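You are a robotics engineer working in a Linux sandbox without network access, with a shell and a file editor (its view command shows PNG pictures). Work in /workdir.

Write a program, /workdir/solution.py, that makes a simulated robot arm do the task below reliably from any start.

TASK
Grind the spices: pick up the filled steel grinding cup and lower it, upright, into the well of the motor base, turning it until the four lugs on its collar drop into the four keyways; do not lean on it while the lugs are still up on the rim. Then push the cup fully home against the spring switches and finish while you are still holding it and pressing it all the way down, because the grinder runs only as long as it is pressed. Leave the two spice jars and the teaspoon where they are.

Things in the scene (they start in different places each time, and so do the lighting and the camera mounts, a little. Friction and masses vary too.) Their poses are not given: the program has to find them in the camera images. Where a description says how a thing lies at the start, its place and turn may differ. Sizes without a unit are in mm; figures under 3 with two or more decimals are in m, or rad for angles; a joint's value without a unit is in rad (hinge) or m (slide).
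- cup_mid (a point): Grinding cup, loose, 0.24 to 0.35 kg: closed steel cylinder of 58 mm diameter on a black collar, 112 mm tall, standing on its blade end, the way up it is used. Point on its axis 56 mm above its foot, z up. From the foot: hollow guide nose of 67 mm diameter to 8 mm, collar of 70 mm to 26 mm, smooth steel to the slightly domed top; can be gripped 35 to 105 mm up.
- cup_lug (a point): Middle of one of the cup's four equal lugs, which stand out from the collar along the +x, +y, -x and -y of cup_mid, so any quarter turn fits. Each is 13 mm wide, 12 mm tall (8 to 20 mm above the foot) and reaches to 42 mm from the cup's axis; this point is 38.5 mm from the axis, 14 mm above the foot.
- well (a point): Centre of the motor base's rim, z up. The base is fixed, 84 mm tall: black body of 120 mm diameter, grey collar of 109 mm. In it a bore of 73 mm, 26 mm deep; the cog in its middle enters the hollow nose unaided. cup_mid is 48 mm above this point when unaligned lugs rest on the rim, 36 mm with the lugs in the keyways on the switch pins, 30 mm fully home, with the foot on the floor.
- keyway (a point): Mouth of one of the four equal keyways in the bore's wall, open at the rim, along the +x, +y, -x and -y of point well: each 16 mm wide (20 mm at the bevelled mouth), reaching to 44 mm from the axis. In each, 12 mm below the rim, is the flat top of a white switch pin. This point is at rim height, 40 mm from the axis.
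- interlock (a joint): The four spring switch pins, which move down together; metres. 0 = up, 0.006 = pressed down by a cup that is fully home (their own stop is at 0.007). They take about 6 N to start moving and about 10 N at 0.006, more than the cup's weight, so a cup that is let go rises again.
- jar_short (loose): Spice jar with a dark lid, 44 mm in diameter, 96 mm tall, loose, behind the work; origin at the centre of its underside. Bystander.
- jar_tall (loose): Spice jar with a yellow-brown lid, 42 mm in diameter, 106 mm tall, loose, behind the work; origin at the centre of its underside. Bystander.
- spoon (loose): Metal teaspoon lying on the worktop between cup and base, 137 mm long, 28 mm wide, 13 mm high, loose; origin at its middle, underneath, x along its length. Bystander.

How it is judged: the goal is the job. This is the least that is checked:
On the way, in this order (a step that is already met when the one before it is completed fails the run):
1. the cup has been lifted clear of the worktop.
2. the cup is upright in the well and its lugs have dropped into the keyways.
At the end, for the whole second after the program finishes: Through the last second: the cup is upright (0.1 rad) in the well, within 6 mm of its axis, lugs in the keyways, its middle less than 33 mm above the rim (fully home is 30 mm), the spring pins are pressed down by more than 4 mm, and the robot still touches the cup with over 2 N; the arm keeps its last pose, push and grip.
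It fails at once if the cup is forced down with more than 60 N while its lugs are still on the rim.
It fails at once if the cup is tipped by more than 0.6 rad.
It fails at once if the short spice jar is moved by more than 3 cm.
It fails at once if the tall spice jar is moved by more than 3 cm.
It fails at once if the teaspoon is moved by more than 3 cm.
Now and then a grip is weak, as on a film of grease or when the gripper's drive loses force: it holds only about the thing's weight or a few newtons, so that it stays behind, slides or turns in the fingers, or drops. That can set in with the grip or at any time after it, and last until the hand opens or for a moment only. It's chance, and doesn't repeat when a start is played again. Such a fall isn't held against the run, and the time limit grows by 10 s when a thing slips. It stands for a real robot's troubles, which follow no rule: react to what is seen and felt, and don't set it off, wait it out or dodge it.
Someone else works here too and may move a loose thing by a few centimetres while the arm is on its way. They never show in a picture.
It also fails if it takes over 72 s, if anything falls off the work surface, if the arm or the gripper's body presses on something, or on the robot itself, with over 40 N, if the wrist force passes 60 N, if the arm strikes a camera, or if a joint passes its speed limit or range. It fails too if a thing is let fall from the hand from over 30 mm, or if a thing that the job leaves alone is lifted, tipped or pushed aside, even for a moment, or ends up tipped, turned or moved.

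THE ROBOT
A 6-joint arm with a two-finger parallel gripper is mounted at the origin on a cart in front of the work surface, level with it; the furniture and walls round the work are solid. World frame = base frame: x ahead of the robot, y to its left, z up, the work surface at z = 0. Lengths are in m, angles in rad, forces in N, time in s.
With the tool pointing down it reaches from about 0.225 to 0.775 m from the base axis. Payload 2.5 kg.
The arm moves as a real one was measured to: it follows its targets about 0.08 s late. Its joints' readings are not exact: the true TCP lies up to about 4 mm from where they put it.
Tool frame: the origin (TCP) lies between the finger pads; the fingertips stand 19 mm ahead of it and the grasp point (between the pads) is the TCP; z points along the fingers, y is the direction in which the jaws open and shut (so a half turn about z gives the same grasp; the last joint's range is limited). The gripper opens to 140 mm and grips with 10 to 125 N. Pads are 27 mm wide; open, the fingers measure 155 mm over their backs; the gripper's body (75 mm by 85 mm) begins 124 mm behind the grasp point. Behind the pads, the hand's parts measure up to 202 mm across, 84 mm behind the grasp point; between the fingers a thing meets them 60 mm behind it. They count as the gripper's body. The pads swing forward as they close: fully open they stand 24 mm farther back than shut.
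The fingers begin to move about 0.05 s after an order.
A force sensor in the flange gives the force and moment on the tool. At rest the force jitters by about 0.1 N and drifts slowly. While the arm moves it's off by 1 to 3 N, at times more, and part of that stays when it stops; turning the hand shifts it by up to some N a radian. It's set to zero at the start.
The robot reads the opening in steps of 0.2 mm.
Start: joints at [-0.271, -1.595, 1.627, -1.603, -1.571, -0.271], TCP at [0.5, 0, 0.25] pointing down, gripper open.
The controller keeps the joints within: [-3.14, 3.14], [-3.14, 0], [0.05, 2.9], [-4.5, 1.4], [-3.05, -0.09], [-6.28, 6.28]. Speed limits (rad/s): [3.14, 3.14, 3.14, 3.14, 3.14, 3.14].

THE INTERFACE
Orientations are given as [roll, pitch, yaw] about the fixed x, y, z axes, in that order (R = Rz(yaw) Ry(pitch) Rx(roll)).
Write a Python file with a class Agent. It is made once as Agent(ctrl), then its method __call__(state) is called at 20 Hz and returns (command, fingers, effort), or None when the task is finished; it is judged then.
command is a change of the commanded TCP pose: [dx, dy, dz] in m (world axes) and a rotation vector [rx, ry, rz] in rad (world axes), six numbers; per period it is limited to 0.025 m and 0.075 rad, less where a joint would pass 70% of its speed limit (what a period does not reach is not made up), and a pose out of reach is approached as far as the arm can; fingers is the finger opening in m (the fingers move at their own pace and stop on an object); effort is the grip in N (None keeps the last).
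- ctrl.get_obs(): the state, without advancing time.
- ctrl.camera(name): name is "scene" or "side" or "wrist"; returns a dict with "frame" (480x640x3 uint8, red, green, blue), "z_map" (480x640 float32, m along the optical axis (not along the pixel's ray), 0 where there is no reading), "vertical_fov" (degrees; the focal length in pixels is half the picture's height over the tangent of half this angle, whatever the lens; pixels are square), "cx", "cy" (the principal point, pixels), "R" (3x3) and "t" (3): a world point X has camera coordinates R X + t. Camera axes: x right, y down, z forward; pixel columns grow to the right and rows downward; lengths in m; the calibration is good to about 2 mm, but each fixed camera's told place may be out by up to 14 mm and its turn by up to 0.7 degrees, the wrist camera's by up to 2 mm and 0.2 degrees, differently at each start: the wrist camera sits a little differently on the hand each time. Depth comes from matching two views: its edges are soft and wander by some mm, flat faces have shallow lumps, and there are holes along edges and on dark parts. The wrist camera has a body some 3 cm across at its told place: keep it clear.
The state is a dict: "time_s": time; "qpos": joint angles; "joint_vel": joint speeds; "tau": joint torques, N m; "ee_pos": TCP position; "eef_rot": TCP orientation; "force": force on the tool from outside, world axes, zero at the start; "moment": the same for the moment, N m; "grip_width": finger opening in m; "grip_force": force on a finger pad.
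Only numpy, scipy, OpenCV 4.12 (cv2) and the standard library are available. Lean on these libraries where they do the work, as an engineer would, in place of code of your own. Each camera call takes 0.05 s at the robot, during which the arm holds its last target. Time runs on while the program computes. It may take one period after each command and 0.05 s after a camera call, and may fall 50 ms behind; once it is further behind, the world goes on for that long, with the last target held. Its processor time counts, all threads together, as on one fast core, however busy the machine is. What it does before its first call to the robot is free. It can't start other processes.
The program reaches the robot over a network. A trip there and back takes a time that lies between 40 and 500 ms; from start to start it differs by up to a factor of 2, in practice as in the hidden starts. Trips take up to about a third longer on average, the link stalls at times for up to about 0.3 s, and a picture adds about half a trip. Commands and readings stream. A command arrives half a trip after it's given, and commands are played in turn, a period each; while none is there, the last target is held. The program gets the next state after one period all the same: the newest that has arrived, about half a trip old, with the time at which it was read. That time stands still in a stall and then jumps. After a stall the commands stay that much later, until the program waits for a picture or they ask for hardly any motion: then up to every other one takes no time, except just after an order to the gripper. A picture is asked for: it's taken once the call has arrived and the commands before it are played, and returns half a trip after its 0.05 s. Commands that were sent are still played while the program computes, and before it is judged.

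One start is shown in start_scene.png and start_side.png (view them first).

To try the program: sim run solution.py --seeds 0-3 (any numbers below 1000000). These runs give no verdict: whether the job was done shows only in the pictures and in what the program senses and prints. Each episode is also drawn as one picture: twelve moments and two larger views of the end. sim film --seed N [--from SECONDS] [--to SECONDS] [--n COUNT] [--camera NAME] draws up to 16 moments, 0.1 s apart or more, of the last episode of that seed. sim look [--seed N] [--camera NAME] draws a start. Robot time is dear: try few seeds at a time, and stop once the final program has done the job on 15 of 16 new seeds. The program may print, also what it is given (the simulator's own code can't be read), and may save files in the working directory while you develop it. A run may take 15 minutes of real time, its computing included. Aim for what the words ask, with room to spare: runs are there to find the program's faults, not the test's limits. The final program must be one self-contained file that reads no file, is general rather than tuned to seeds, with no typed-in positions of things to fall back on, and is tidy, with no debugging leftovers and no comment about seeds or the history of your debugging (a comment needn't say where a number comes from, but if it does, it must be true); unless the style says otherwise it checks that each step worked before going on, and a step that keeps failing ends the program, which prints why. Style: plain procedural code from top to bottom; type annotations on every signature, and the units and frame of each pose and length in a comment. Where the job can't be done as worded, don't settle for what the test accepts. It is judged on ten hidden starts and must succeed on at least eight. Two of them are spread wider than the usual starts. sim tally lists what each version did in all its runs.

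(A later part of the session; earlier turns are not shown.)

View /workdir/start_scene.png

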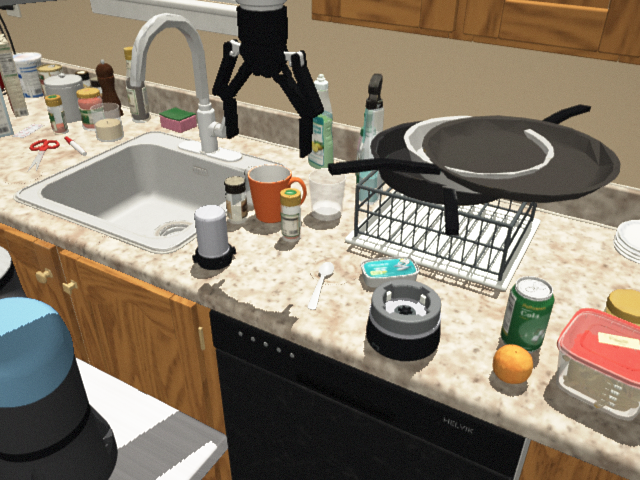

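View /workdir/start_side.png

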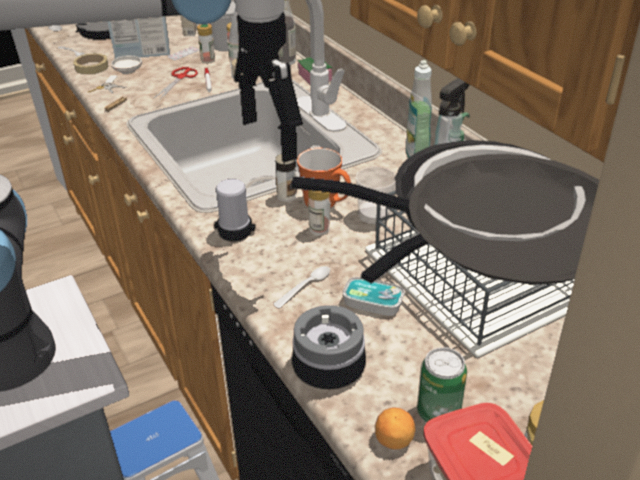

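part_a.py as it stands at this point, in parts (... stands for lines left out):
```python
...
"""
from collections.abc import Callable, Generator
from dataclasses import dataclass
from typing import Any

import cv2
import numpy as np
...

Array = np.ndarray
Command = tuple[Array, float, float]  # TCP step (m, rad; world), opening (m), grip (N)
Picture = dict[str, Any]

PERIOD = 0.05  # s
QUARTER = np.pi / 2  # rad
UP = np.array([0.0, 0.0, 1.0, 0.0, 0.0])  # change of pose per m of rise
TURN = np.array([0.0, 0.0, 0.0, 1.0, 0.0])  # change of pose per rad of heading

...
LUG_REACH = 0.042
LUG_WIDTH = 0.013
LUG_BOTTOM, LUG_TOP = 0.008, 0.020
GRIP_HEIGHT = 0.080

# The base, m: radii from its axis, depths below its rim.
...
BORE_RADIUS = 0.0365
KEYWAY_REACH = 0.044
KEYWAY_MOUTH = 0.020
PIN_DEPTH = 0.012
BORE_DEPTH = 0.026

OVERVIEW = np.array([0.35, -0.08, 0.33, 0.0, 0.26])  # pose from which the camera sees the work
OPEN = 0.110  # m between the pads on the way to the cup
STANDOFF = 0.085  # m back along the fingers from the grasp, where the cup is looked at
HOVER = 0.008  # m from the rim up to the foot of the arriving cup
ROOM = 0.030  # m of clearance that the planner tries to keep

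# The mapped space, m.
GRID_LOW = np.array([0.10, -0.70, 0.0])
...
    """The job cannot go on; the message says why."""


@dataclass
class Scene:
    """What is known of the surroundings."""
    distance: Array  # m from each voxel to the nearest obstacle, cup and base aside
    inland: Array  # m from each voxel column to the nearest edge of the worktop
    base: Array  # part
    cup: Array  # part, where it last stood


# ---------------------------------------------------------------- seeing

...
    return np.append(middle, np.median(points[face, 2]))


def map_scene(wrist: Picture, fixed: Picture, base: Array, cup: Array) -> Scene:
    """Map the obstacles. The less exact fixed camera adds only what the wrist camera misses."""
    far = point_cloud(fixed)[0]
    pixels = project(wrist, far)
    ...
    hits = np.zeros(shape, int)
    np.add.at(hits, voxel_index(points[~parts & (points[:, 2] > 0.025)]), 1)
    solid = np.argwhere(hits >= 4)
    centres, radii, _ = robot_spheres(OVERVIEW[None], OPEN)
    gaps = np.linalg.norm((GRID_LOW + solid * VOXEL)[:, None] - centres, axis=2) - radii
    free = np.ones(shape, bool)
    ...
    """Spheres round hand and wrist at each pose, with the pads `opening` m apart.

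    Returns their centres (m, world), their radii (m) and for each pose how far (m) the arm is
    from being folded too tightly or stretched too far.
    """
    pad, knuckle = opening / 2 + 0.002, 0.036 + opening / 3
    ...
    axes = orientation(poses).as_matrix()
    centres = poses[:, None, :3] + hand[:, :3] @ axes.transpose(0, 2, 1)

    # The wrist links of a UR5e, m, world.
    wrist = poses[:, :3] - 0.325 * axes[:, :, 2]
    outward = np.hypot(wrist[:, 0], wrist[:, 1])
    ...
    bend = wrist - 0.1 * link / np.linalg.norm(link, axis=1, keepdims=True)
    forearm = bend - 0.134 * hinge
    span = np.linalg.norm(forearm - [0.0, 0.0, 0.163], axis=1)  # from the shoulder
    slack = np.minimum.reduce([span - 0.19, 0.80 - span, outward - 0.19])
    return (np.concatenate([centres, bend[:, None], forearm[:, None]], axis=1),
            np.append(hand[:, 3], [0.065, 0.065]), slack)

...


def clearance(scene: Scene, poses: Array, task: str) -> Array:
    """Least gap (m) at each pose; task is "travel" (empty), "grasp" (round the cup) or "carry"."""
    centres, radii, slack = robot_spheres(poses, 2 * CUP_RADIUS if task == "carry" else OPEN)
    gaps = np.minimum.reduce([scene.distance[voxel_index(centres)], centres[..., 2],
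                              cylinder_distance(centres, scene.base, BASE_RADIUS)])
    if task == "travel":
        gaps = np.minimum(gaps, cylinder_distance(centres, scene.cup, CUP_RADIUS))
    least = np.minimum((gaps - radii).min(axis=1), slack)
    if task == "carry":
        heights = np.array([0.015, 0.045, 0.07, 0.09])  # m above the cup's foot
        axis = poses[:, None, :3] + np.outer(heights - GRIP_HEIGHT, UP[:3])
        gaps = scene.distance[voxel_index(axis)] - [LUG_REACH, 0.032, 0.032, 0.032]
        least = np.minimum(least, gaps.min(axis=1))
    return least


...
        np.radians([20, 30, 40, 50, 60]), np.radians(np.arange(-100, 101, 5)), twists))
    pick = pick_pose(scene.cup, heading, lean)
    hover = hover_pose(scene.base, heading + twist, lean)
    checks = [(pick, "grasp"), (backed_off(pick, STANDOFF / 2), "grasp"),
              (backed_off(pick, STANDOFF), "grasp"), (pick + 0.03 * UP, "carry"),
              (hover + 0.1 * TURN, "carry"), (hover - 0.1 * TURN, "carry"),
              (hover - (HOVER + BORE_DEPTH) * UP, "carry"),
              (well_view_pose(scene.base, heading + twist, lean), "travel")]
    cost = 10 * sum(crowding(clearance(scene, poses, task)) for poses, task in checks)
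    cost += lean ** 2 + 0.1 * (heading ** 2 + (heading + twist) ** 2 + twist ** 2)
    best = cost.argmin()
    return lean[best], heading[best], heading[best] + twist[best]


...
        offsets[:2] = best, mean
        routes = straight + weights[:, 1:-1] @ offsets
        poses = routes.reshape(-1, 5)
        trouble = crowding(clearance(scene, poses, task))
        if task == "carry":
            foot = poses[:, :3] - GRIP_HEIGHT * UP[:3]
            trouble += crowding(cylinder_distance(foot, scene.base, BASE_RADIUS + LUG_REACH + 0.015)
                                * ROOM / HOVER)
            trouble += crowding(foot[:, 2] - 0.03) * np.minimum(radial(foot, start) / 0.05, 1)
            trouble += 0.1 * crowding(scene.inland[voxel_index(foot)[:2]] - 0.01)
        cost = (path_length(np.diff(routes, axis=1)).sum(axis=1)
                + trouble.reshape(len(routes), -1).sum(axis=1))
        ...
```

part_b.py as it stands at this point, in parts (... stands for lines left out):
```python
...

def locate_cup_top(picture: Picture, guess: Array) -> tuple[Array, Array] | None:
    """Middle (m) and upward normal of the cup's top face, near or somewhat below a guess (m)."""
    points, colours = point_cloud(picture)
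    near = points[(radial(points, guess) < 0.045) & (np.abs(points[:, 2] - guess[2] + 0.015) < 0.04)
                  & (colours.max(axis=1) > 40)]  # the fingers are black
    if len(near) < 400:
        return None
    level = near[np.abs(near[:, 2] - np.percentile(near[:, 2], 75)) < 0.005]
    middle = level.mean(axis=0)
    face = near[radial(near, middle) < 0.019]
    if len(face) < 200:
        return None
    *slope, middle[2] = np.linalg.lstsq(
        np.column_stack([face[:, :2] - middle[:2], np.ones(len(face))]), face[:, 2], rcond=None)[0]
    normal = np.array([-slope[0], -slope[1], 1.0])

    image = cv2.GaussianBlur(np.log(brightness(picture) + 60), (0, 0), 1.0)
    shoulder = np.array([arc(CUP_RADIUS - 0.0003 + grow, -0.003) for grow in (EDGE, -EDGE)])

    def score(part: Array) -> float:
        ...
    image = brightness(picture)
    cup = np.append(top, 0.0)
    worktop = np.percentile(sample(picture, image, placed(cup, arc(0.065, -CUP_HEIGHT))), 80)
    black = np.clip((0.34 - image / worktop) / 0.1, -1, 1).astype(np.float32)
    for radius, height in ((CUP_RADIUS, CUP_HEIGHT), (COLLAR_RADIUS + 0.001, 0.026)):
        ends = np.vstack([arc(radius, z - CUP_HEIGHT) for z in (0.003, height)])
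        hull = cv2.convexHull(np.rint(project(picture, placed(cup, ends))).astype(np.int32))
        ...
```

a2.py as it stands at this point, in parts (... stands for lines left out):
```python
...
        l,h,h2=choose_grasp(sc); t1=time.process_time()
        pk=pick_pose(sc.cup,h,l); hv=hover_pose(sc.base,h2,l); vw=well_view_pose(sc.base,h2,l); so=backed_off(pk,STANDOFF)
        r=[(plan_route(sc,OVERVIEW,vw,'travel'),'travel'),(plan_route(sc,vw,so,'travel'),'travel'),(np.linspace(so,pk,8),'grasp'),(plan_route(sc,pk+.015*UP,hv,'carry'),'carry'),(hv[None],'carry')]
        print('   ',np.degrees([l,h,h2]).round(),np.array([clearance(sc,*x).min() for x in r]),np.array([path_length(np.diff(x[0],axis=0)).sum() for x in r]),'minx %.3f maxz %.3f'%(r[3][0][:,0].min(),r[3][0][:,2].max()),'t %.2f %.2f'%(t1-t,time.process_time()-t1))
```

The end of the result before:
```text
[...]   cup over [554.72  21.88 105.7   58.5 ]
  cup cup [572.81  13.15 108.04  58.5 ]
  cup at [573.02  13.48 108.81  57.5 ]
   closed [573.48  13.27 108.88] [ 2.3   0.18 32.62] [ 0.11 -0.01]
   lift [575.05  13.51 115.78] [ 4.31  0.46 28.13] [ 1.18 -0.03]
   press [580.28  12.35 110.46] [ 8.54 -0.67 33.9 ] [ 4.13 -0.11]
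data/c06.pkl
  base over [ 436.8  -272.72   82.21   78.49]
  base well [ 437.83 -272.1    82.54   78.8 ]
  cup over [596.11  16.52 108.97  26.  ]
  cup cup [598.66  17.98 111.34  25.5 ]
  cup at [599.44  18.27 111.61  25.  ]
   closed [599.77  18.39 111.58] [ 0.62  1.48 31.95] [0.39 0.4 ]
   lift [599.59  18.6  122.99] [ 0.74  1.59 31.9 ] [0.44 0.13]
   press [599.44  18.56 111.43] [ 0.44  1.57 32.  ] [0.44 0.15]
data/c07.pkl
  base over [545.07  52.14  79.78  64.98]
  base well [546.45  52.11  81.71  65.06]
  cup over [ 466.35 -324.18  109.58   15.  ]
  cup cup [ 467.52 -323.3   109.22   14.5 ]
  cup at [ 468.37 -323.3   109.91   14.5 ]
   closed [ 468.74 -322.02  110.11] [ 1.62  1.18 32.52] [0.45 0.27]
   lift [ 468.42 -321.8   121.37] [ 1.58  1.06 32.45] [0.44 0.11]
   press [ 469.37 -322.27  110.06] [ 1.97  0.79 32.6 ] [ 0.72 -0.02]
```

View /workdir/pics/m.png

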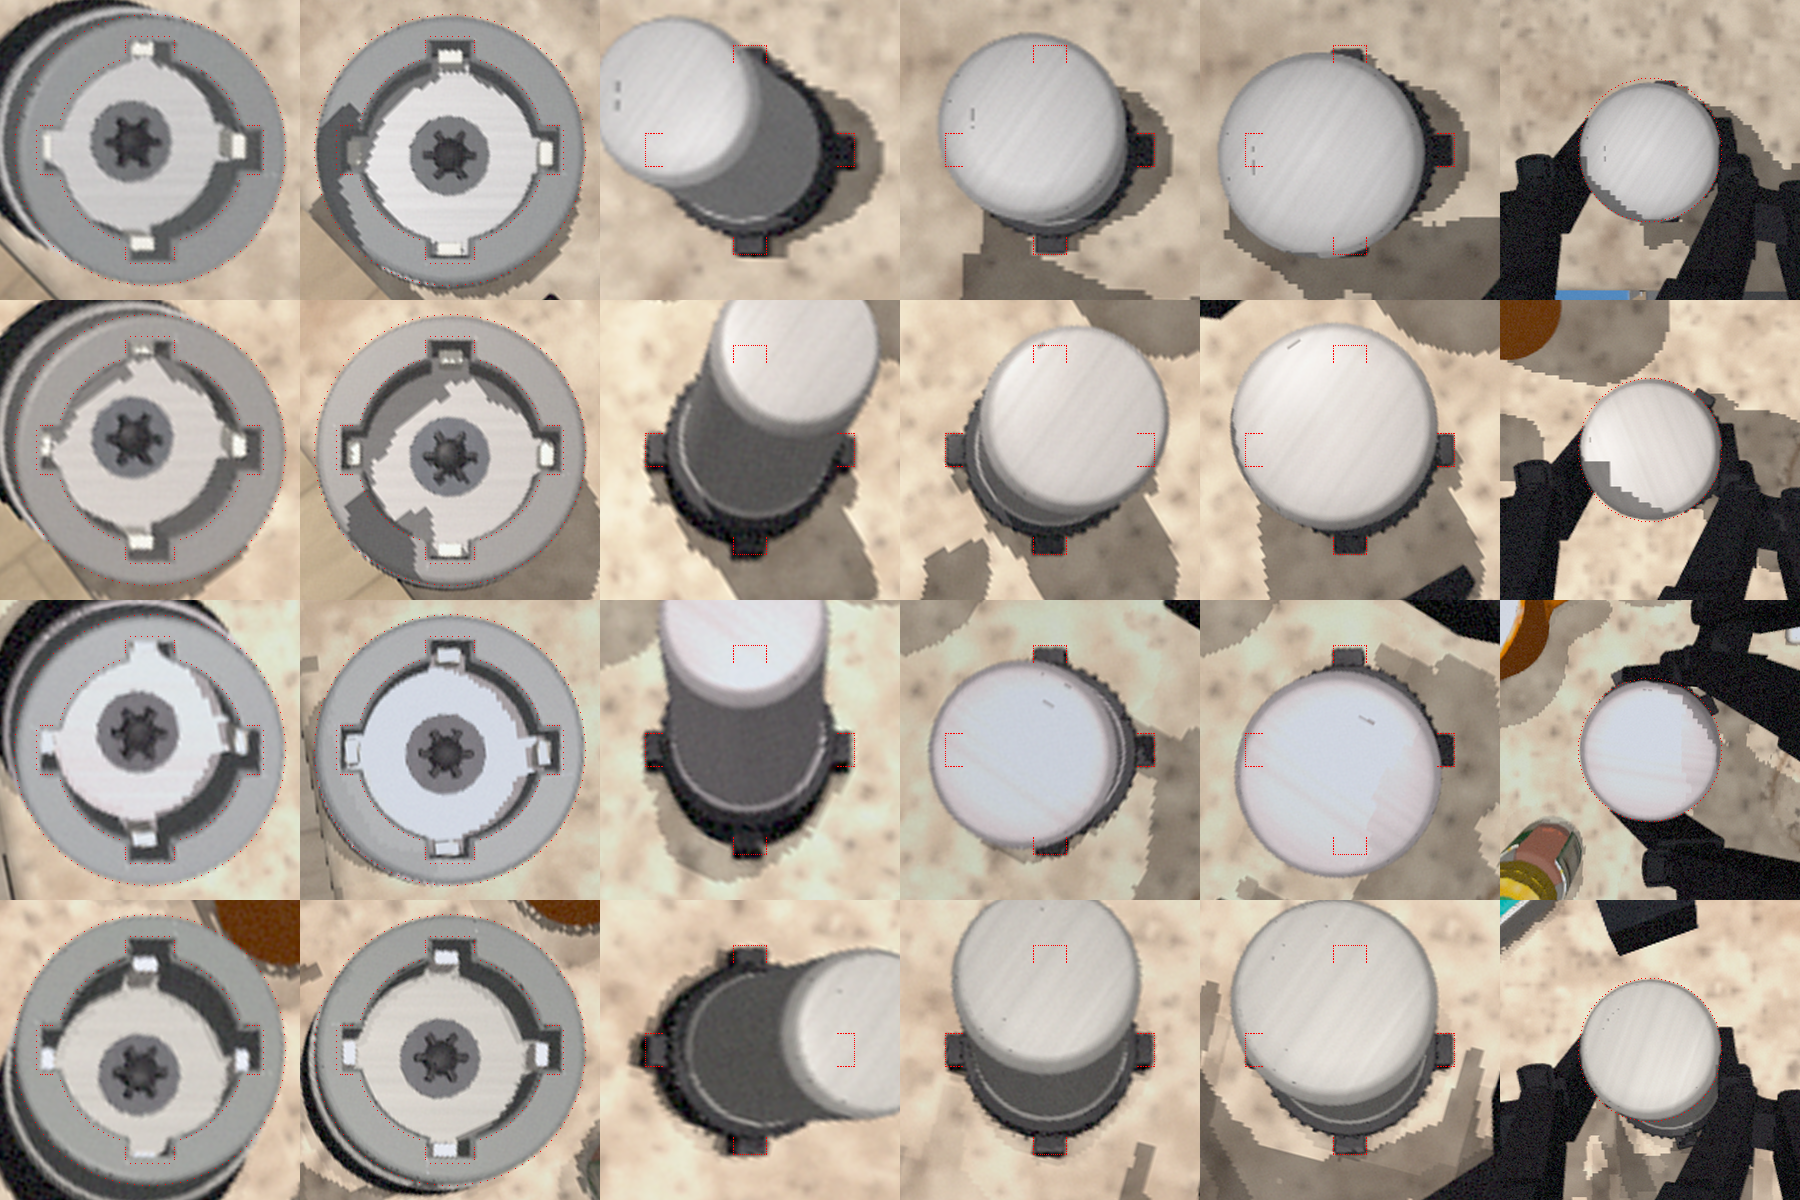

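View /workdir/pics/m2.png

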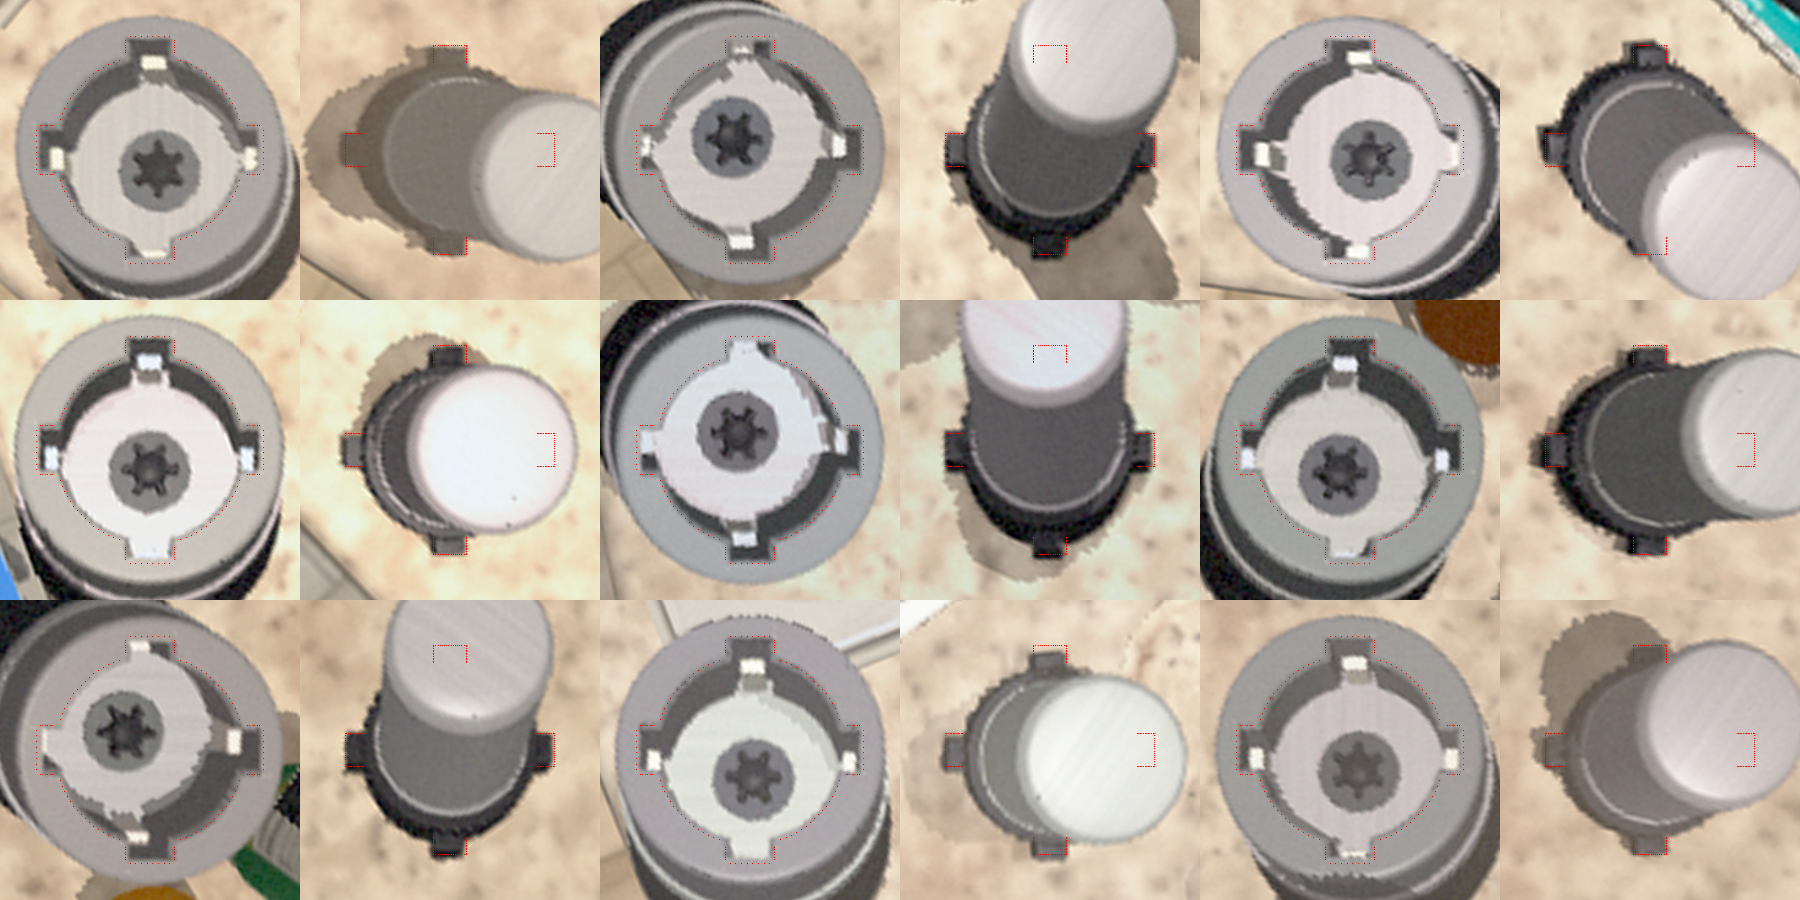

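```bash
cd /workdir; cat > part_c.py <<'E'


# ---------------------------------------------------------------- moving

def measured_pose(state: State) -> Array:
    """The pose that the joints' readings give."""
    _, pitch, yaw = state["eef_rot"]
    return np.append(state["ee_pos"], [yaw, -pitch])


def step(robot: Robot, pose: Array) -> Command:
    """The command that takes the hand from its commanded pose to this one."""
    turn = (orientation(pose) * orientation(robot.pose).inv()).as_rotvec()
    change = np.append(pose[:3] - robot.pose[:3], turn)
    robot.pose = pose
    return change, robot.opening, GRIP_FORCE


def wait(robot: Robot, seconds: float) -> Steps[None]:
    """Hold still."""
    for _ in range(round(seconds / PERIOD)):
        yield step(robot, robot.pose)


def look(robot: Robot) -> Steps[Picture]:
    """Let the arm settle and take a picture with the wrist camera."""
    yield from wait(robot, 0.2)
    picture = robot.ctrl.camera("wrist")
    robot.state = robot.ctrl.get_obs()
    if path_length(measured_pose(robot.state) - robot.pose) > 0.006:
        robot.pose = measured_pose(robot.state)  # the controller cut a command short
    return picture


def follow(robot: Robot, route: Array, speed: Array | float) -> Steps[None]:
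    """Move smoothly through one pose or several, at no more than speed (m/s) at each."""
    route = np.vstack([robot.pose, route])
    marks = np.append(0.0, np.cumsum(path_length(np.diff(route, axis=0)) + 1e-9))  # m along it
    along = np.linspace(0, marks[-1], 200)
    limits = np.interp(along, marks[1:], np.broadcast_to(speed, len(marks) - 1))
    limits[[0, -1]] = 0
    speeds = np.sqrt(limits ** 2 + 2 * ACCELERATION * np.abs(along[:, None] - along)).min(axis=1)
    times = np.append(0.0, np.cumsum(2 * np.diff(along) / (speeds[1:] + speeds[:-1])))
    for mark in np.interp(np.arange(0, times[-1], PERIOD) + PERIOD, times, along):
        if np.linalg.norm(robot.state["force"]) > BUMP_FORCE:
            raise Failure("the hand ran into something")
        if robot.state["grip_width"] < EMPTY:
            raise Setback("the cup dropped out of the fingers")
        yield step(robot, np.array([np.interp(mark, marks, column) for column in route.T]))


def travel(robot: Robot, scene: Scene, goal: Array, task: str) -> Steps[None]:
    """Go round the obstacles to the goal pose, feeling the way where there is no room."""
    route = plan_route(scene, robot.pose, goal, task)
    if robot_spheres(route, OPEN)[2].min() < 0:
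        raise Failure("the arm cannot get there safely")
    gaps = clearance(scene, route, task).min(axis=1)
    yield from follow(robot, route, np.interp(gaps, [0.0, 0.02], [0.015, FAST]))


def move_fingers(robot: Robot, opening: float) -> Steps[None]:
    """Bring the pads gently to this opening (m)."""
    for robot.opening in np.linspace(robot.opening, opening, 12):
        yield step(robot, robot.pose)


def give_way(force: Array) -> Array:
    """Change of pose, for one period, that eases a sideways force (N) on the cup."""
    excess = force[:2] - np.clip(force[:2], -2.0, 2.0)
    return np.append(5e-6 * excess, np.zeros(3))


def feel_down(robot: Robot, hold: Hold, z: float, hanging: Array, limit: float) -> Steps[None]:
    """Lower the cup until its foot is at height z (m) or something bears it with `limit` N.

    hanging is the force reading (N) with the cup in the air. The command never runs far
    ahead of the last reading, which bounds the force when the link stalls.
    """
    lead = (limit + 5.0) / ARM_STIFFNESS  # m
    for _ in range(round(8.0 / PERIOD)):
        force = robot.state["force"] - hanging
        if force[2] > limit or foot_position(robot, hold)[2] < z:
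            break
        pose = robot.pose + give_way(force)
        pose[2] = max(pose[2] - CREEP * PERIOD, robot.state["ee_pos"][2] - lead)
        yield step(robot, pose)


def ease_off(robot: Robot, rise: float) -> Steps[None]:
    """Stop pushing down and then rise by this much (m)."""
    goal = robot.pose + (robot.state["ee_pos"][2] - robot.pose[2] + rise) * UP
    for pose in np.linspace(robot.pose, goal, 6)[1:]:
        yield step(robot, pose)


# ---------------------------------------------------------------- holding the cup

def foot_position(robot: Robot, hold: Hold) -> Array:
    """Middle (m) of the held cup's foot."""
    return placed(measured_pose(robot.state), hold.foot)


def depth_in_well(robot: Robot, scene: Scene, hold: Hold) -> float:
    """How far (m) the held cup's foot is below the rim."""
    return scene.base[2] - foot_position(robot, hold)[2]


def see_hold(robot: Robot) -> Steps[Hold]:
    """See how the cup sits between the fingers."""
    picture = yield from look(robot)
    pose = measured_pose(robot.state)
    face = locate_cup_top(picture, pose + (CUP_HEIGHT - GRIP_HEIGHT) * UP)
    if face is None or robot.state["grip_width"] < EMPTY:
        raise Setback("the cup is not between the fingers")
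    top, axis = face
    if axis[2] > np.cos(0.025):  # a smaller tilt cannot be told from lumps in the depth
        axis = UP[:3]
    unturn = Rotation.from_euler("z", -pose[3])
    return Hold(unturn.apply(top - pose[:3]), unturn.apply(top - CUP_HEIGHT * axis - pose[:3]))


def is_firm(robot: Robot, before: Hold, now: Hold) -> bool:
    """Whether the cup has stayed put in the fingers and the grip has kept its force."""
    return np.linalg.norm(now.top - before.top) < SLIP and robot.state["grip_force"] > 0.9 * GRIP_FORCE


def grip(robot: Robot, top: Array) -> Steps[Hold]:
    """Centre the open fingers on the cup whose top is at this point (m), and close them."""
    yield from follow(robot, pick_pose(top, *robot.pose[3:]), SLOW)
    yield from move_fingers(robot, SHUT)
    return (yield from see_hold(robot))


def regrip_in_well(robot: Robot, scene: Scene, hold: Hold) -> Steps[Hold]:
    """Let the cup stand by itself in the well and grip it anew."""
    yield from ease_off(robot, max(depth_in_well(robot, scene, hold) - ON_PINS, 0.0))
    yield from move_fingers(robot, AJAR)
    standing = yield from see_hold(robot)
    return (yield from grip(robot, placed(measured_pose(robot.state), standing.top)))


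# ---------------------------------------------------------------- the job

def survey(robot: Robot) -> Steps[Scene]:
    """Rise for a view of the whole work, find base and cup and map what is round them."""
    base = cup = None
    for aside in (0.0, -0.14, 0.14):  # m; another viewpoint shows what an overhang hides
        yield from follow(robot, OVERVIEW + [abs(aside) / 4, aside, 0.0, 0.0, 0.0], FAST)
        picture = yield from look(robot)
        base = locate_base(picture) if base is None else base
        cup = locate_cup(picture) if cup is None else cup
        if base is not None and cup is not None:
            return map_scene(picture, robot.ctrl.camera("scene"), robot.pose, base, cup)
    raise Failure(f"the {'base' if base is None else 'cup'} cannot be seen")


def measure_base(robot: Robot, scene: Scene, view: Array) -> Steps[None]:
    """Measure the well from a pose close to that of the insertion, so the arm's errors cancel."""
    yield from travel(robot, scene, view, "travel")
    for _ in range(TRIES):
        base = locate_base((yield from look(robot)))
        if base is not None and radial(base, scene.base) < 0.015:
            scene.base, scene.base_view = base, view
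            return
    raise Failure("the well cannot be made out from close by")


def measure_cup(robot: Robot, scene: Scene) -> Steps[bool]:
    """Measure the standing cup; return whether it is where it was expected."""
    cup = locate_cup((yield from look(robot)))
    if cup is None:
        raise Setback("the cup is out of sight")
    expected, scene.cup = scene.cup, cup
    return radial(cup, expected) < 0.010 and abs(quarter_wrap(cup[3] - expected[3])) < 0.12


def reach_cup(robot: Robot, scene: Scene) -> Steps[float]:
    """Put the open fingers round the cup; return the heading (rad) planned for the well."""
    for _ in range(TRIES):
        lean, heading, well_heading = choose_grasp(scene)
        view = well_view_pose(scene.base, well_heading, lean)
        if scene.base_view is None or path_length(view - scene.base_view) > SAME_VIEW:
            yield from measure_base(robot, scene, view)
        standoff = backed_off(pick_pose(scene.cup, heading, lean), STANDOFF)
        yield from travel(robot, scene, standoff, "travel")
        if (yield from measure_cup(robot, scene)):
            yield from follow(robot, pick_pose(scene.cup, heading, lean), SLOW)
            if (yield from measure_cup(robot, scene)):
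                return well_heading
            yield from follow(robot, standoff, SLOW)
        print("The cup has moved; planning again.")
    raise Failure("the cup is never where it was last seen")


def pick_up(robot: Robot, scene: Scene) -> Steps[Hold]:
    """Grip the cup and lift it a little; if it slips, stand it down and grip again."""
    for _ in range(TRIES):
        gripped = yield from grip(robot, scene.cup)
        yield from follow(robot, robot.pose + TEST_LIFT * UP, SLOW)
        lifted = yield from see_hold(robot)
        if is_firm(robot, gripped, lifted):
            return lifted
        print("The grip is weak; standing the cup down to grip it again.")
        yield from feel_down(robot, lifted, scene.cup[2] - CUP_HEIGHT + 0.001,
                             robot.state["force"], TOUCH_FORCE)
        yield from move_fingers(robot, OPEN)
        yield from measure_cup(robot, scene)
    raise Failure("the cup keeps slipping out of the grip")


def carry(robot: Robot, scene: Scene, heading: float) -> Steps[None]:
    """Bring the cup over the well, turned near this heading (rad) so that lugs face keyways."""
    heading += quarter_wrap(scene.base[3] - scene.cup[3] - (heading - robot.pose[3]))
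    heights = np.linspace(HOVER, 0.025, 6)  # m from the rim up to the foot
    hovers = hover_pose(scene.base, heading, robot.pose[4]) + np.outer(heights - HOVER, UP)
    cost = crowding(clearance(scene, hovers, "carry")).sum(axis=1) + 0.5 * crowding(heights)
    yield from travel(robot, scene, hovers[cost.argmin()], "carry")


def key_in(robot: Robot, scene: Scene, gripped: Hold) -> Steps[tuple[Hold, Array]]:
    """Lower the cup lightly, turning it while it stops on the rim, until the lugs are in.

    Returns the hold and the force reading (N) with the cup in the air.
    """
    shifts = [(0.004, 0.0), (-0.004, 0.0), (0.0, 0.004), (0.0, -0.004)]  # m, to find the bore
    twists = [0.09, -0.09, 0.18, -0.18, 0.27, -0.27, 0.36, -0.36]  # rad, to find the keyways
    aim = scene.base[:2]
    heading = matched = robot.pose[3]
    hold = yield from see_hold(robot)
    hanging = robot.state["force"]
    while True:
        depth = depth_in_well(robot, scene, hold)
        if depth > NOSE_IN and not is_firm(robot, gripped, hold):
            print("The cup has slipped; gripping it again in the well.")
            gripped = hold = yield from regrip_in_well(robot, scene, hold)
            depth = depth_in_well(robot, scene, hold)
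        if depth > LUGS_IN:
            return hold, hanging

        foot = np.append(aim, [scene.base[2] + min(0.002 - depth, 0.004), heading])
        yield from follow(robot, np.append(placed(foot, -hold.foot), [heading, robot.pose[4]]), SLOW)
        yield from wait(robot, 0.4)
        yield from feel_down(robot, hold, scene.base[2] - ON_PINS + 0.003, hanging, TOUCH_FORCE)
        yield from ease_off(robot, 0.0)

        before, hold = hold, (yield from see_hold(robot))
        depth = depth_in_well(robot, scene, hold)
        if depth > LUGS_IN or np.linalg.norm(hold.top - before.top) > SLIP:
            continue
        if depth > NOSE_IN and twists:
            print("The lugs are on the rim; turning the cup.")
            aim, heading = foot_position(robot, hold)[:2], matched + twists.pop(0)
        elif depth <= NOSE_IN and shifts:
            print("The nose is on the rim; shifting the cup.")
            aim = scene.base[:2] + shifts.pop(0)
        else:
            raise Failure("the cup does not go into the well")


def press(robot: Robot, scene: Scene, hold: Hold, hanging: Array) -> Steps[None]:
    """Push through the springs until the force is steady, or the fingers slide down the cup."""
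    yield from feel_down(robot, hold, scene.base[2] - BORE_DEPTH + 0.002, hanging, HOME_FORCE)
    steady = 0.0  # s
    for _ in range(round(5.0 / PERIOD)):
        force = robot.state["force"] - hanging
        steady = steady + PERIOD if abs(force[2] - PRESS_FORCE) < 3.0 else 0.0
        if steady > 0.5 or depth_in_well(robot, scene, hold) > BORE_DEPTH + 0.003:
            break
        yield step(robot, robot.pose + give_way(force) + 6e-6 * (force[2] - PRESS_FORCE) * UP)


def press_home(robot: Robot, scene: Scene, hold: Hold, hanging: Array) -> Steps[None]:
    """Press the cup onto the floor of the well and confirm it by sight and by force."""
    for _ in range(TRIES):
        yield from press(robot, scene, hold, hanging)
        before, hold = hold, (yield from see_hold(robot))
        depth, force = depth_in_well(robot, scene, hold), robot.state["force"][2] - hanging[2]
        print(f"The cup is {1000 * depth:.1f} mm down the well, pressed with {force:.0f} N.")
        if depth > BORE_DEPTH - 0.0018 and force > HOME_FORCE and is_firm(robot, before, hold):
            return
        print("It is not held home; gripping it again.")
        hold = yield from regrip_in_well(robot, scene, hold)
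    raise Failure("the cup cannot be pressed home")


def grind(robot: Robot) -> Steps[None]:
    """The whole job; after a setback it looks for the cup and starts over."""
    scene = yield from survey(robot)
    for attempt in range(TRIES):
        try:
            if attempt:
                yield from travel(robot, scene, OVERVIEW, "travel")
                yield from measure_cup(robot, scene)
            heading = yield from reach_cup(robot, scene)
            hold = yield from pick_up(robot, scene)
            yield from carry(robot, scene, heading)
            hold, hanging = yield from key_in(robot, scene, hold)
            yield from press_home(robot, scene, hold, hanging)
            print("Done: the cup is held fully home.")
            return
        except Setback as setback:
            print(f"Setback: {setback}.")
            yield from move_fingers(robot, OPEN)
            cup = locate_cup((yield from look(robot)))
            scene.cup = scene.cup if cup is None else cup
    raise Failure("too many setbacks")


class Agent:
    """Plays the job's commands, one a period."""

    def __init__(self, ctrl: Any) -> None:
        state = ctrl.get_obs()
        self.robot = Robot(ctrl, state, measured_pose(state), OPEN)
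        self.commands = grind(self.robot)

    def __call__(self, state: State) -> Command | None:
        self.robot.state = state
        try:
            return next(self.commands, None)
        except Failure as failure:
            print(f"Giving up: {failure}.")
            return None
E
cat > build.py <<'E'
a,b,c=(open('part_%s.py'%k).read() for k in 'abc')
s=a.replace("def map_scene(",b+"def map_scene(")+c
def rep(o,n):
    global s
    assert s.count(o)==1,(s.count(o),o)
    s=s.replace(o,n)
rep("from typing import Any\n","from typing import Any, TypeVar\n")
rep("Picture = dict[str, Any]\n",'''Picture = dict[str, Any]
State = dict[str, Any]
Result = TypeVar("Result")
Steps = Generator[Command, None, Result]  # yields one command a period, then returns a result
''')
rep("GRIP_HEIGHT = 0.080","GRIP_HEIGHT = 0.074")
rep('''PIN_DEPTH = 0.012
BORE_DEPTH = 0.026
''','''BEVEL = 0.0015
BORE_DEPTH = 0.026
NOSE_IN = 0.005  # a foot deeper than this has its nose in the bore
LUGS_IN = 0.013  # ... has its lugs in the keyways
ON_PINS = 0.020  # ... presses the switch pins
''')
rep('''OPEN = 0.110  # m between the pads on the way to the cup
''','')
rep('''HOVER = 0.008  # m from the rim up to the foot of the arriving cup
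ROOM = 0.030  # m of clearance that the planner tries to keep
''','''TEST_LIFT = 0.012  # m that the cup is lifted before the grip is checked
HOVER = 0.005  # m at least from the rim up to the foot of the arriving cup
ROOM = 0.030  # m of clearance that the planner tries to keep
ELBOW_LIMIT = -0.23  # m, least x of the elbow: no camera sees the furniture behind the robot
SAME_VIEW = 0.08  # m of path length within which the arm's errors count as the same
EDGE = 0.0009  # m to either side of an edge at which the picture is compared
SLIP = 0.002  # m that the cup may seem to shift in a firm grip

OPEN, AJAR, SHUT = 0.110, 0.075, 0.040  # m between the pads, as ordered
EMPTY = 0.048  # m; pads closer than this hold no cup
FAST, SLOW, CREEP = 0.28, 0.10, 0.005  # m/s
ACCELERATION = 0.6  # m/s^2
ARM_STIFFNESS = 8000.0  # N/m, downward

GRIP_FORCE = 60.0  # N
TOUCH_FORCE = 5.0  # N that show that the cup has met something
HOME_FORCE = 15.0  # N, clearly more than the springs can bear
PRESS_FORCE = 22.0  # N with which the cup is held home
BUMP_FORCE = 20.0  # N that stop a free move
''')
rep('''@dataclass
class Scene:''','''class Setback(Exception):
    """The cup must be found and picked up again; the message says why."""


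@dataclass
class Robot:
    """The link to the robot, its newest state and what it was last told."""
    ctrl: Any
    state: State
    pose: Array
    opening: float  # m


@dataclass
class Hold:
    """Where the cup is in the hand: m from the TCP, in level axes that turn with the heading."""
    top: Array
    foot: Array


@dataclass
class Scene:''')
rep('''    cup: Array  # part, where it last stood
''','''    cup: Array  # part, where it last stood
    base_view: Array | None = None  # pose from which the base was measured closely
''')
rep("fixed: Picture, base","fixed: Picture, pose: Array, base")
rep('"""Map the obstacles. The less exact fixed camera adds only what the wrist camera misses."""','"""Map the obstacles seen with the hand at pose. The less exact fixed camera only fills in."""')
rep("robot_spheres(OVERVIEW[None], OPEN)","robot_spheres(pose[None], OPEN)")
rep('''    points, colours = point_cloud(picture)
    near = points[(radial(points, guess) < 0.045) & (np.abs(points[:, 2] - guess[2] + 0.015) < 0.04)
                  & (colours.max(axis=1) > 40)]  # the fingers are black
    if len(near) < 400:
        return None
    level = near[np.abs(near[:, 2] - np.percentile(near[:, 2], 75)) < 0.005]
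    middle = level.mean(axis=0)
    face = near[radial(near, middle) < 0.019]
    if len(face) < 200:
        return None
''','''    points = point_cloud(picture)[0]
    near = points[(radial(points, guess) < 0.06) & (np.abs(points[:, 2] - guess[2] + 0.015) < 0.04)]
    middle = guess
    for _ in range(4):
        face = near[radial(near, middle) < 0.019]
        if len(face) < 200:
            return None
        level = np.abs(near[:, 2] - np.percentile(face[:, 2], 60, method="nearest")) < 0.005
        middle = near[level & (radial(near, middle) < CUP_RADIUS + 0.004)].mean(axis=0)
''')
rep("arc(CUP_RADIUS - 0.0003 + grow, -0.003)","arc(CUP_RADIUS - 0.001 + grow, -0.003)")
rep('''    black = np.clip((0.34 - image / worktop) / 0.1, -1, 1).astype(np.float32)
''','''    collar = np.percentile(sample(picture, image, placed(cup, arc(0.034, LUG_TOP - CUP_HEIGHT))), 5)
    shade = (image - collar) / max(worktop - collar, 1.0)  # glare on the lens lightens black
    black = np.clip((0.3 - shade) / 0.1, -1, 1).astype(np.float32)
''')
rep('''    from being folded too tightly or stretched too far.''','''    from being folded too tightly, stretched too far or swung too far back.''')
rep("    # The wrist links of a UR5e, m, world.","    # The joints' places, m, world, from the link lengths of a UR5e.")
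rep('''    slack = np.minimum.reduce([span - 0.19, 0.80 - span, outward - 0.19])
''','''    raised = (np.arctan2(forearm[:, 2] - 0.163, np.cross(forearm, hinge)[:, 2])
              + np.arccos(np.minimum((0.425 ** 2 + span ** 2 - 0.392 ** 2) / (0.85 * span), 1)))
    elbow_x = 0.425 * np.cos(raised) * np.cos(pan) + np.minimum(0.17 * hinge[:, 0], 0)
    slack = np.minimum.reduce([span - 0.19, 0.80 - span, outward - 0.19, elbow_x - ELBOW_LIMIT])
''')
rep('''    """Least gap (m) at each pose; task is "travel" (empty), "grasp" (round the cup) or "carry"."""''','''    """Gaps (m) of the robot's pieces, one row for each pose.

    The task is "travel" (hand empty), "grasp" (fingers round the cup) or "carry".
    """''')
rep('''    least = np.minimum((gaps - radii).min(axis=1), slack)
''','''    gaps = np.column_stack([gaps - radii, ROOM + 2 * (slack - ROOM)])  # slack counts double
''')
rep('''        gaps = scene.distance[voxel_index(axis)] - [LUG_REACH, 0.032, 0.032, 0.032]
        least = np.minimum(least, gaps.min(axis=1))
    return least''','''        gaps = np.hstack([gaps, scene.distance[voxel_index(axis)] - [LUG_REACH, 0.032, 0.032, 0.032]])
    return gaps''')
rep('''    cost = 10 * sum(crowding(clearance(scene, poses, task)) for poses, task in checks)
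''','''    cost = 5 * sum(crowding(clearance(scene, poses, task)).sum(axis=1) for poses, task in checks)
''')
rep('''    best = cost.argmin()
''','''    if scene.base_view is not None:
        cost += 0.3 * (path_length(view - scene.base_view) > SAME_VIEW)
    best = cost.argmin()
''')
rep('''    checks = [(pick''','''    view = well_view_pose(scene.base, heading + twist, lean)
    checks = [(pick''')
rep('''"carry"),
              (well_view_pose(scene.base, heading + twist, lean), "travel")]''','''"carry"), (view, "travel")]''')
rep("trouble = crowding(clearance(scene, poses, task))\n","trouble = crowding(clearance(scene, poses, task)).sum(axis=1)\n")
rep('''            trouble += crowding(cylinder_distance(foot, scene.base, BASE_RADIUS + LUG_REACH + 0.015)
                                * ROOM / HOVER)
            trouble += crowding(foot[:, 2] - 0.03) * np.minimum(radial(foot, start) / 0.05, 1)
''','''            arrival = goal[2] - GRIP_HEIGHT - scene.base[2]  # m over the rim
            over_base = cylinder_distance(foot, scene.base, BASE_RADIUS + LUG_REACH + 0.015)
            trouble += 4 * crowding(over_base * ROOM / arrival)
            trouble += crowding(foot[:, 2] - 0.04) * np.minimum(radial(foot, start) / 0.03, 1)
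''')
rep('''        if task == "carry":
            foot =''','''        if task == "carry":  # pass above the base, rise first and stay over the worktop
            foot =''')
open('solution.py','w').write(s)
E
python3 build.py
cat > dev_tail.py <<'E'

import pickle as _p, time as _t
_A=Agent; _L={'log':[],'pics':[]}
np.set_printoptions(precision=1,suppress=True,linewidth=200)
_S=np.array([1000,1000,1000,57.3,57.3])
def _wrap(name,fmt):
    f=globals()[name]
    def g(robot,*a):
        r=yield from f(robot,*a); print('%.1f'%robot.state['time_s'],name,fmt(robot,a,r)); return r
    globals()[name]=g
_wrap('survey',lambda R,a,r:(_L.__setitem__('sc',r) or '%s %s'%(r.base*_S[:4],r.cup*_S[:4])))
_wrap('measure_base',lambda R,a,r:'%s from %s'%(a[0].base*_S[:4],R.pose[3:]*57.3))
_wrap('measure_cup',lambda R,a,r:'%s from %s'%(a[0].cup*_S[:4],R.pose[3:]*57.3))
_wrap('see_hold',lambda R,a,r:'%s %s depth %.1f F %s grip %.0f'%(r.top*1000,r.foot*1000,1000*depth_in_well(R,_L['sc'],r),R.state['force'],R.state['grip_force']))
_pr=plan_route
def plan_route(sc,a,b,t):
    r=_pr(sc,a,b,t); g=clearance(sc,r,t).min()
    if g<.02: print('   tight',t,round(g*1000))
    return r
class _C:
    def __init__(s,c): s.c=c
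    def get_obs(s): return s.c.get_obs()
    def camera(s,n):
        p=s.c.camera(n); _L['pics'].append((n,p,s.c.get_obs())); return p
class Agent(_A):
    def __init__(s,c): super().__init__(_C(c))
    def __call__(s,st):
        _L['log'].append((st,s.robot.pose)); r=super().__call__(st)
        if r is None:
            sc=_L.pop('sc',None); _L['base']=sc and sc.base; _p.dump(_L,open('data/run.pkl','wb'))
        return r
E
cat > dev.sh <<'E'
#!/bin/bash
cd /workdir; cat solution.py $INJ dev_tail.py > dev.py
for s in "$@"; do sim run dev.py --seeds $s | grep -v '^1 run'; [ -f data/run.pkl ] && mv data/run.pkl data/r$s$TAG.pkl; done; true
E
chmod +x dev.sh
cat > a6.py <<'E'
from solution import *
import pickle,glob,time
np.set_printoptions(precision=3,suppress=True,linewidth=200)
S=np.array([1000,1000,1000,180/np.pi])
for f in sorted(glob.glob('data/c*')):
    d=pickle.load(open(f,'rb')); print(f)
    for k in ('over','cup','at'): c=locate_cup(d[k]); print('  cup',k,(c*S).round(1))
    for k in ('closed','lift','press'):
        t,n=locate_cup_top(d[k],c); print('  ',k,((t-d[k]['st']['ee_pos'])*1000).round(1),np.degrees(n[:2]).round(1))
for f in sorted(glob.glob('data/o*')):
    d=pickle.load(open(f,'rb'))
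    sc=map_scene(d['wrist'],d['scene'],OVERVIEW,locate_base(d['wrist']),locate_cup(d['wrist'])); print(f,(sc.base*S).round(),(sc.cup*S).round())
    for dl in range(3):
        sc.base[3]+=.52*(dl>0)
        l,h,h2=choose_grasp(sc)
        pk=pick_pose(sc.cup,h,l); hv=hover_pose(sc.base,h2,l); vw=well_view_pose(sc.base,h2,l); so=backed_off(pk,STANDOFF)
        r=[(plan_route(sc,OVERVIEW,vw,'travel'),'travel'),(plan_route(sc,vw,so,'travel'),'travel'),(np.linspace(so,pk,8),'grasp'),(plan_route(sc,pk+.012*UP,hv,'carry'),'carry'),(hv[None],'carry')]
        print('   ',np.degrees([l,h,h2]).round(),np.array([clearance(sc,*x).min() for x in r]),np.array([path_length(np.diff(x[0],axis=0)).sum() for x in r]),'minx %.3f maxz %.3f'%(r[3][0][:,0].min(),r[3][0][:,2].max()),'overbase %.4f'%cylinder_distance(r[3][0][:,:3]-[0,0,GRIP_HEIGHT],sc.base,.102).min())
E
python3 a6.py
```

```text
data/c00.pkl
  cup over [468.6  48.6 109.9  89.5]
  cup cup [469.1  48.1 110.3   0. ]
  cup at [469.7  50.6 110.6   0.5]
   closed [ 1.4 -0.2 32.3] [ 0.4 -0.6]
   lift [ 1.1  0.5 32.3] [ 0.3 -0.8]
   press [ 1.5 -0.2 32.4] [ 0.9 -0.5]
data/c02.pkl
  cup over [555.4  19.8 105.7  57. ]
  cup cup [572.9  11.6 108.   56.5]
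  cup at [574.3  13.1 108.8  56. ]
   closed [ 2.8  0.3 32.6] [0.1 0. ]
   lift [ 4.7  0.1 28.1] [ 1.2 -0. ]
   press [ 7.7  1.  33.9] [ 4.1 -0.1]
data/c06.pkl
  cup over [596.4  16.  109.   25.5]
  cup cup [598.9  18.6 111.3  25. ]
  cup at [600.   19.6 111.6  23.5]
   closed [ 0.9  2.2 32. ] [0.3 0.4]
   lift [ 1.1  2.3 31.9] [0.3 0.1]
   press [ 0.8  2.2 32. ] [0.4 0.1]
data/c07.pkl
  cup over [ 467.3 -322.1  109.6   16. ]
  cup cup [ 467.9 -323.2  109.2   14.5]
  cup at [ 468.7 -323.2  109.9   14. ]
   closed [ 0.9  2.  32.5] [0.4 0.3]
   lift [ 0.7  2.  32.4] [0.4 0.2]
   press [ 0.9  2.1 32.6] [0.7 0. ]
data/o00.pkl [ 440. -277.   82.   46.] [465.  51. 110.   3.]
    [ 20.  25. -22.] [0.036 0.031 0.051 0.027 0.027] [0.267 0.371 0.085 0.478 0.   ] minx 0.412 maxz 0.198 overbase 0.0050
    [20. 10. -8.] [0.055 0.031 0.051 0.027 0.027] [0.255 0.331 0.085 0.446 0.   ] minx 0.415 maxz 0.206 overbase 0.0050
    [ 20. -10.   2.] [0.049 0.03  0.051 0.027 0.027] [0.257 0.342 0.085 0.424 0.   ] minx 0.424 maxz 0.192 overbase 0.0050
data/o01.pkl [452.  80.  82.  41.] [ 441. -312.  110.   34.]
    [20. -5.  1.] [0.036 0.03  0.044 0.026 0.058] [0.235 0.393 0.085 0.453 0.   ] minx 0.424 maxz 0.179 overbase 0.0050
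    [ 20. -20.  16.] [0.032 0.031 0.041 0.026 0.058] [0.238 0.409 0.085 0.485 0.   ] minx 0.418 maxz 0.179 overbase 0.0050
    [ 20.  10. -14.] [0.032 0.03  0.043 0.026 0.058] [0.248 0.421 0.085 0.466 0.   ] minx 0.423 maxz 0.180 overbase 0.0050
data/o02.pkl [ 425. -277.   79.   53.] [555.  20. 106.  58.]
    [20.  0. -5.] [0.068 0.032 0.047 0.04  0.044] [0.254 0.34  0.085 0.495 0.   ] minx 0.410 maxz 0.214 overbase 0.0050
    [ 20. -10.  15.] [0.051 0.03  0.046 0.037 0.041] [0.269 0.367 0.085 0.505 0.   ] minx 0.412 maxz 0.209 overbase 0.0050
    [ 20.  20. -15.] [0.06  0.028 0.047 0.042 0.044] [0.258 0.374 0.085 0.527 0.   ] minx 0.410 maxz 0.214 overbase 0.0050
data/o03.pkl [434.  80.  83.   8.] [ 512. -260.  111.   84.]
    [ 40. -15. -91.] [0.039 0.035 0.044 0.027 0.06 ] [0.51  0.506 0.085 0.616 0.   ] minx 0.427 maxz 0.195 overbase 0.0050
    [ 40. -15. -61.] [0.037 0.035 0.044 0.025 0.06 ] [0.414 0.429 0.085 0.514 0.   ] minx 0.413 maxz 0.175 overbase 0.0050
    [ 40. -20. -36.] [0.035 0.032 0.039 0.025 0.06 ] [0.355 0.371 0.085 0.474 0.   ] minx 0.434 maxz 0.179 overbase 0.0050
data/o05.pkl [434.  74.  79.  70.] [ 439. -166.  108.   46.]
    [ 20. -10.  14.] [0.031 0.031 0.034 0.029 0.058] [0.232 0.254 0.085 0.346 0.   ] minx 0.426 maxz 0.185 overbase 0.0050
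    [ 20.  10. -26.] [0.043 0.03  0.031 0.032 0.058] [0.264 0.304 0.085 0.365 0.   ] minx 0.429 maxz 0.184 overbase 0.0050
    [20.  0. -6.] [0.03  0.032 0.031 0.029 0.058] [0.234 0.248 0.085 0.33  0.   ] minx 0.428 maxz 0.186 overbase 0.0050
data/o06.pkl [ 437. -273.   82.   78.] [597.  16. 109.  26.]
    [ 20.   0. -38.] [0.024 0.024 0.021 0.026 0.036] [0.298 0.407 0.085 0.504 0.   ] minx 0.404 maxz 0.194 overbase 0.0050
    [20.  0. -8.] [0.056 0.028 0.021 0.031 0.036] [0.251 0.372 0.085 0.512 0.   ] minx 0.408 maxz 0.208 overbase 0.0050
    [30. 85. 17.] [0.051 0.029 0.028 0.03  0.032] [0.283 0.58  0.085 0.643 0.   ] minx 0.410 maxz 0.245 overbase 0.0050
data/o07.pkl [545.  52.  80.  65.] [ 467. -322.  110.   16.]
    [ 30.  15. -26.] [0.038 0.031 0.036 0.019 0.046] [0.302 0.455 0.085 0.526 0.   ] minx 0.411 maxz 0.179 overbase 0.0050
    [30.  5. -6.] [0.047 0.03  0.036 0.025 0.046] [0.272 0.401 0.085 0.496 0.   ] minx 0.417 maxz 0.192 overbase 0.0050
    [ 30. -10.   9.] [0.055 0.03  0.037 0.023 0.046] [0.268 0.387 0.085 0.505 0.   ] minx 0.420 maxz 0.190 overbase 0.0050
data/o10.pkl [ 475. -350.   82.   58.] [520.  41. 109.  55.]
    [30. 55. 58.] [ 0.031  0.026  0.026 -0.007 -0.007] [0.453 0.504 0.085 0.672 0.   ] minx 0.361 maxz 0.202 overbase 0.0050
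    [40. 30. 63.] [ 0.033  0.03   0.049 -0.007 -0.007] [0.487 0.462 0.085 0.62  0.   ] minx 0.385 maxz 0.170 overbase 0.0050
    [30. -5. 58.] [ 0.029  0.029  0.051 -0.007 -0.007] [0.452 0.534 0.085 0.66  0.   ] minx 0.381 maxz 0.177 overbase 0.0050
data/o13.pkl [435. 141.  80.  68.] [ 475. -120.  108.   86.]
    [ 30. -55. -73.] [0.037 0.036 0.029 0.033 0.059] [0.458 0.28  0.085 0.367 0.   ] minx 0.435 maxz 0.200 overbase 0.0050
    [ 30. -55. -43.] [0.03  0.036 0.029 0.033 0.059] [0.371 0.266 0.085 0.361 0.   ] minx 0.435 maxz 0.198 overbase 0.0050
    [ 30. -65. -23.] [0.031 0.033 0.033 0.035 0.059] [0.331 0.308 0.085 0.39  0.   ] minx 0.435 maxz 0.179 overbase 0.0050
data/o14.pkl [486.  69.  82.  33.] [ 455. -234.  110.   14.]
    [ 20. -10.   9.] [0.057 0.03  0.036 0.034 0.058] [0.239 0.313 0.085 0.43  0.   ] minx 0.424 maxz 0.178 overbase 0.0050
    [ 20.  10. -31.] [0.038 0.031 0.03  0.029 0.058] [0.284 0.373 0.085 0.441 0.   ] minx 0.427 maxz 0.183 overbase 0.0050
    [20.  5. -6.] [0.046 0.031 0.037 0.029 0.058] [0.242 0.319 0.085 0.413 0.   ] minx 0.422 maxz 0.186 overbase 0.0050
```

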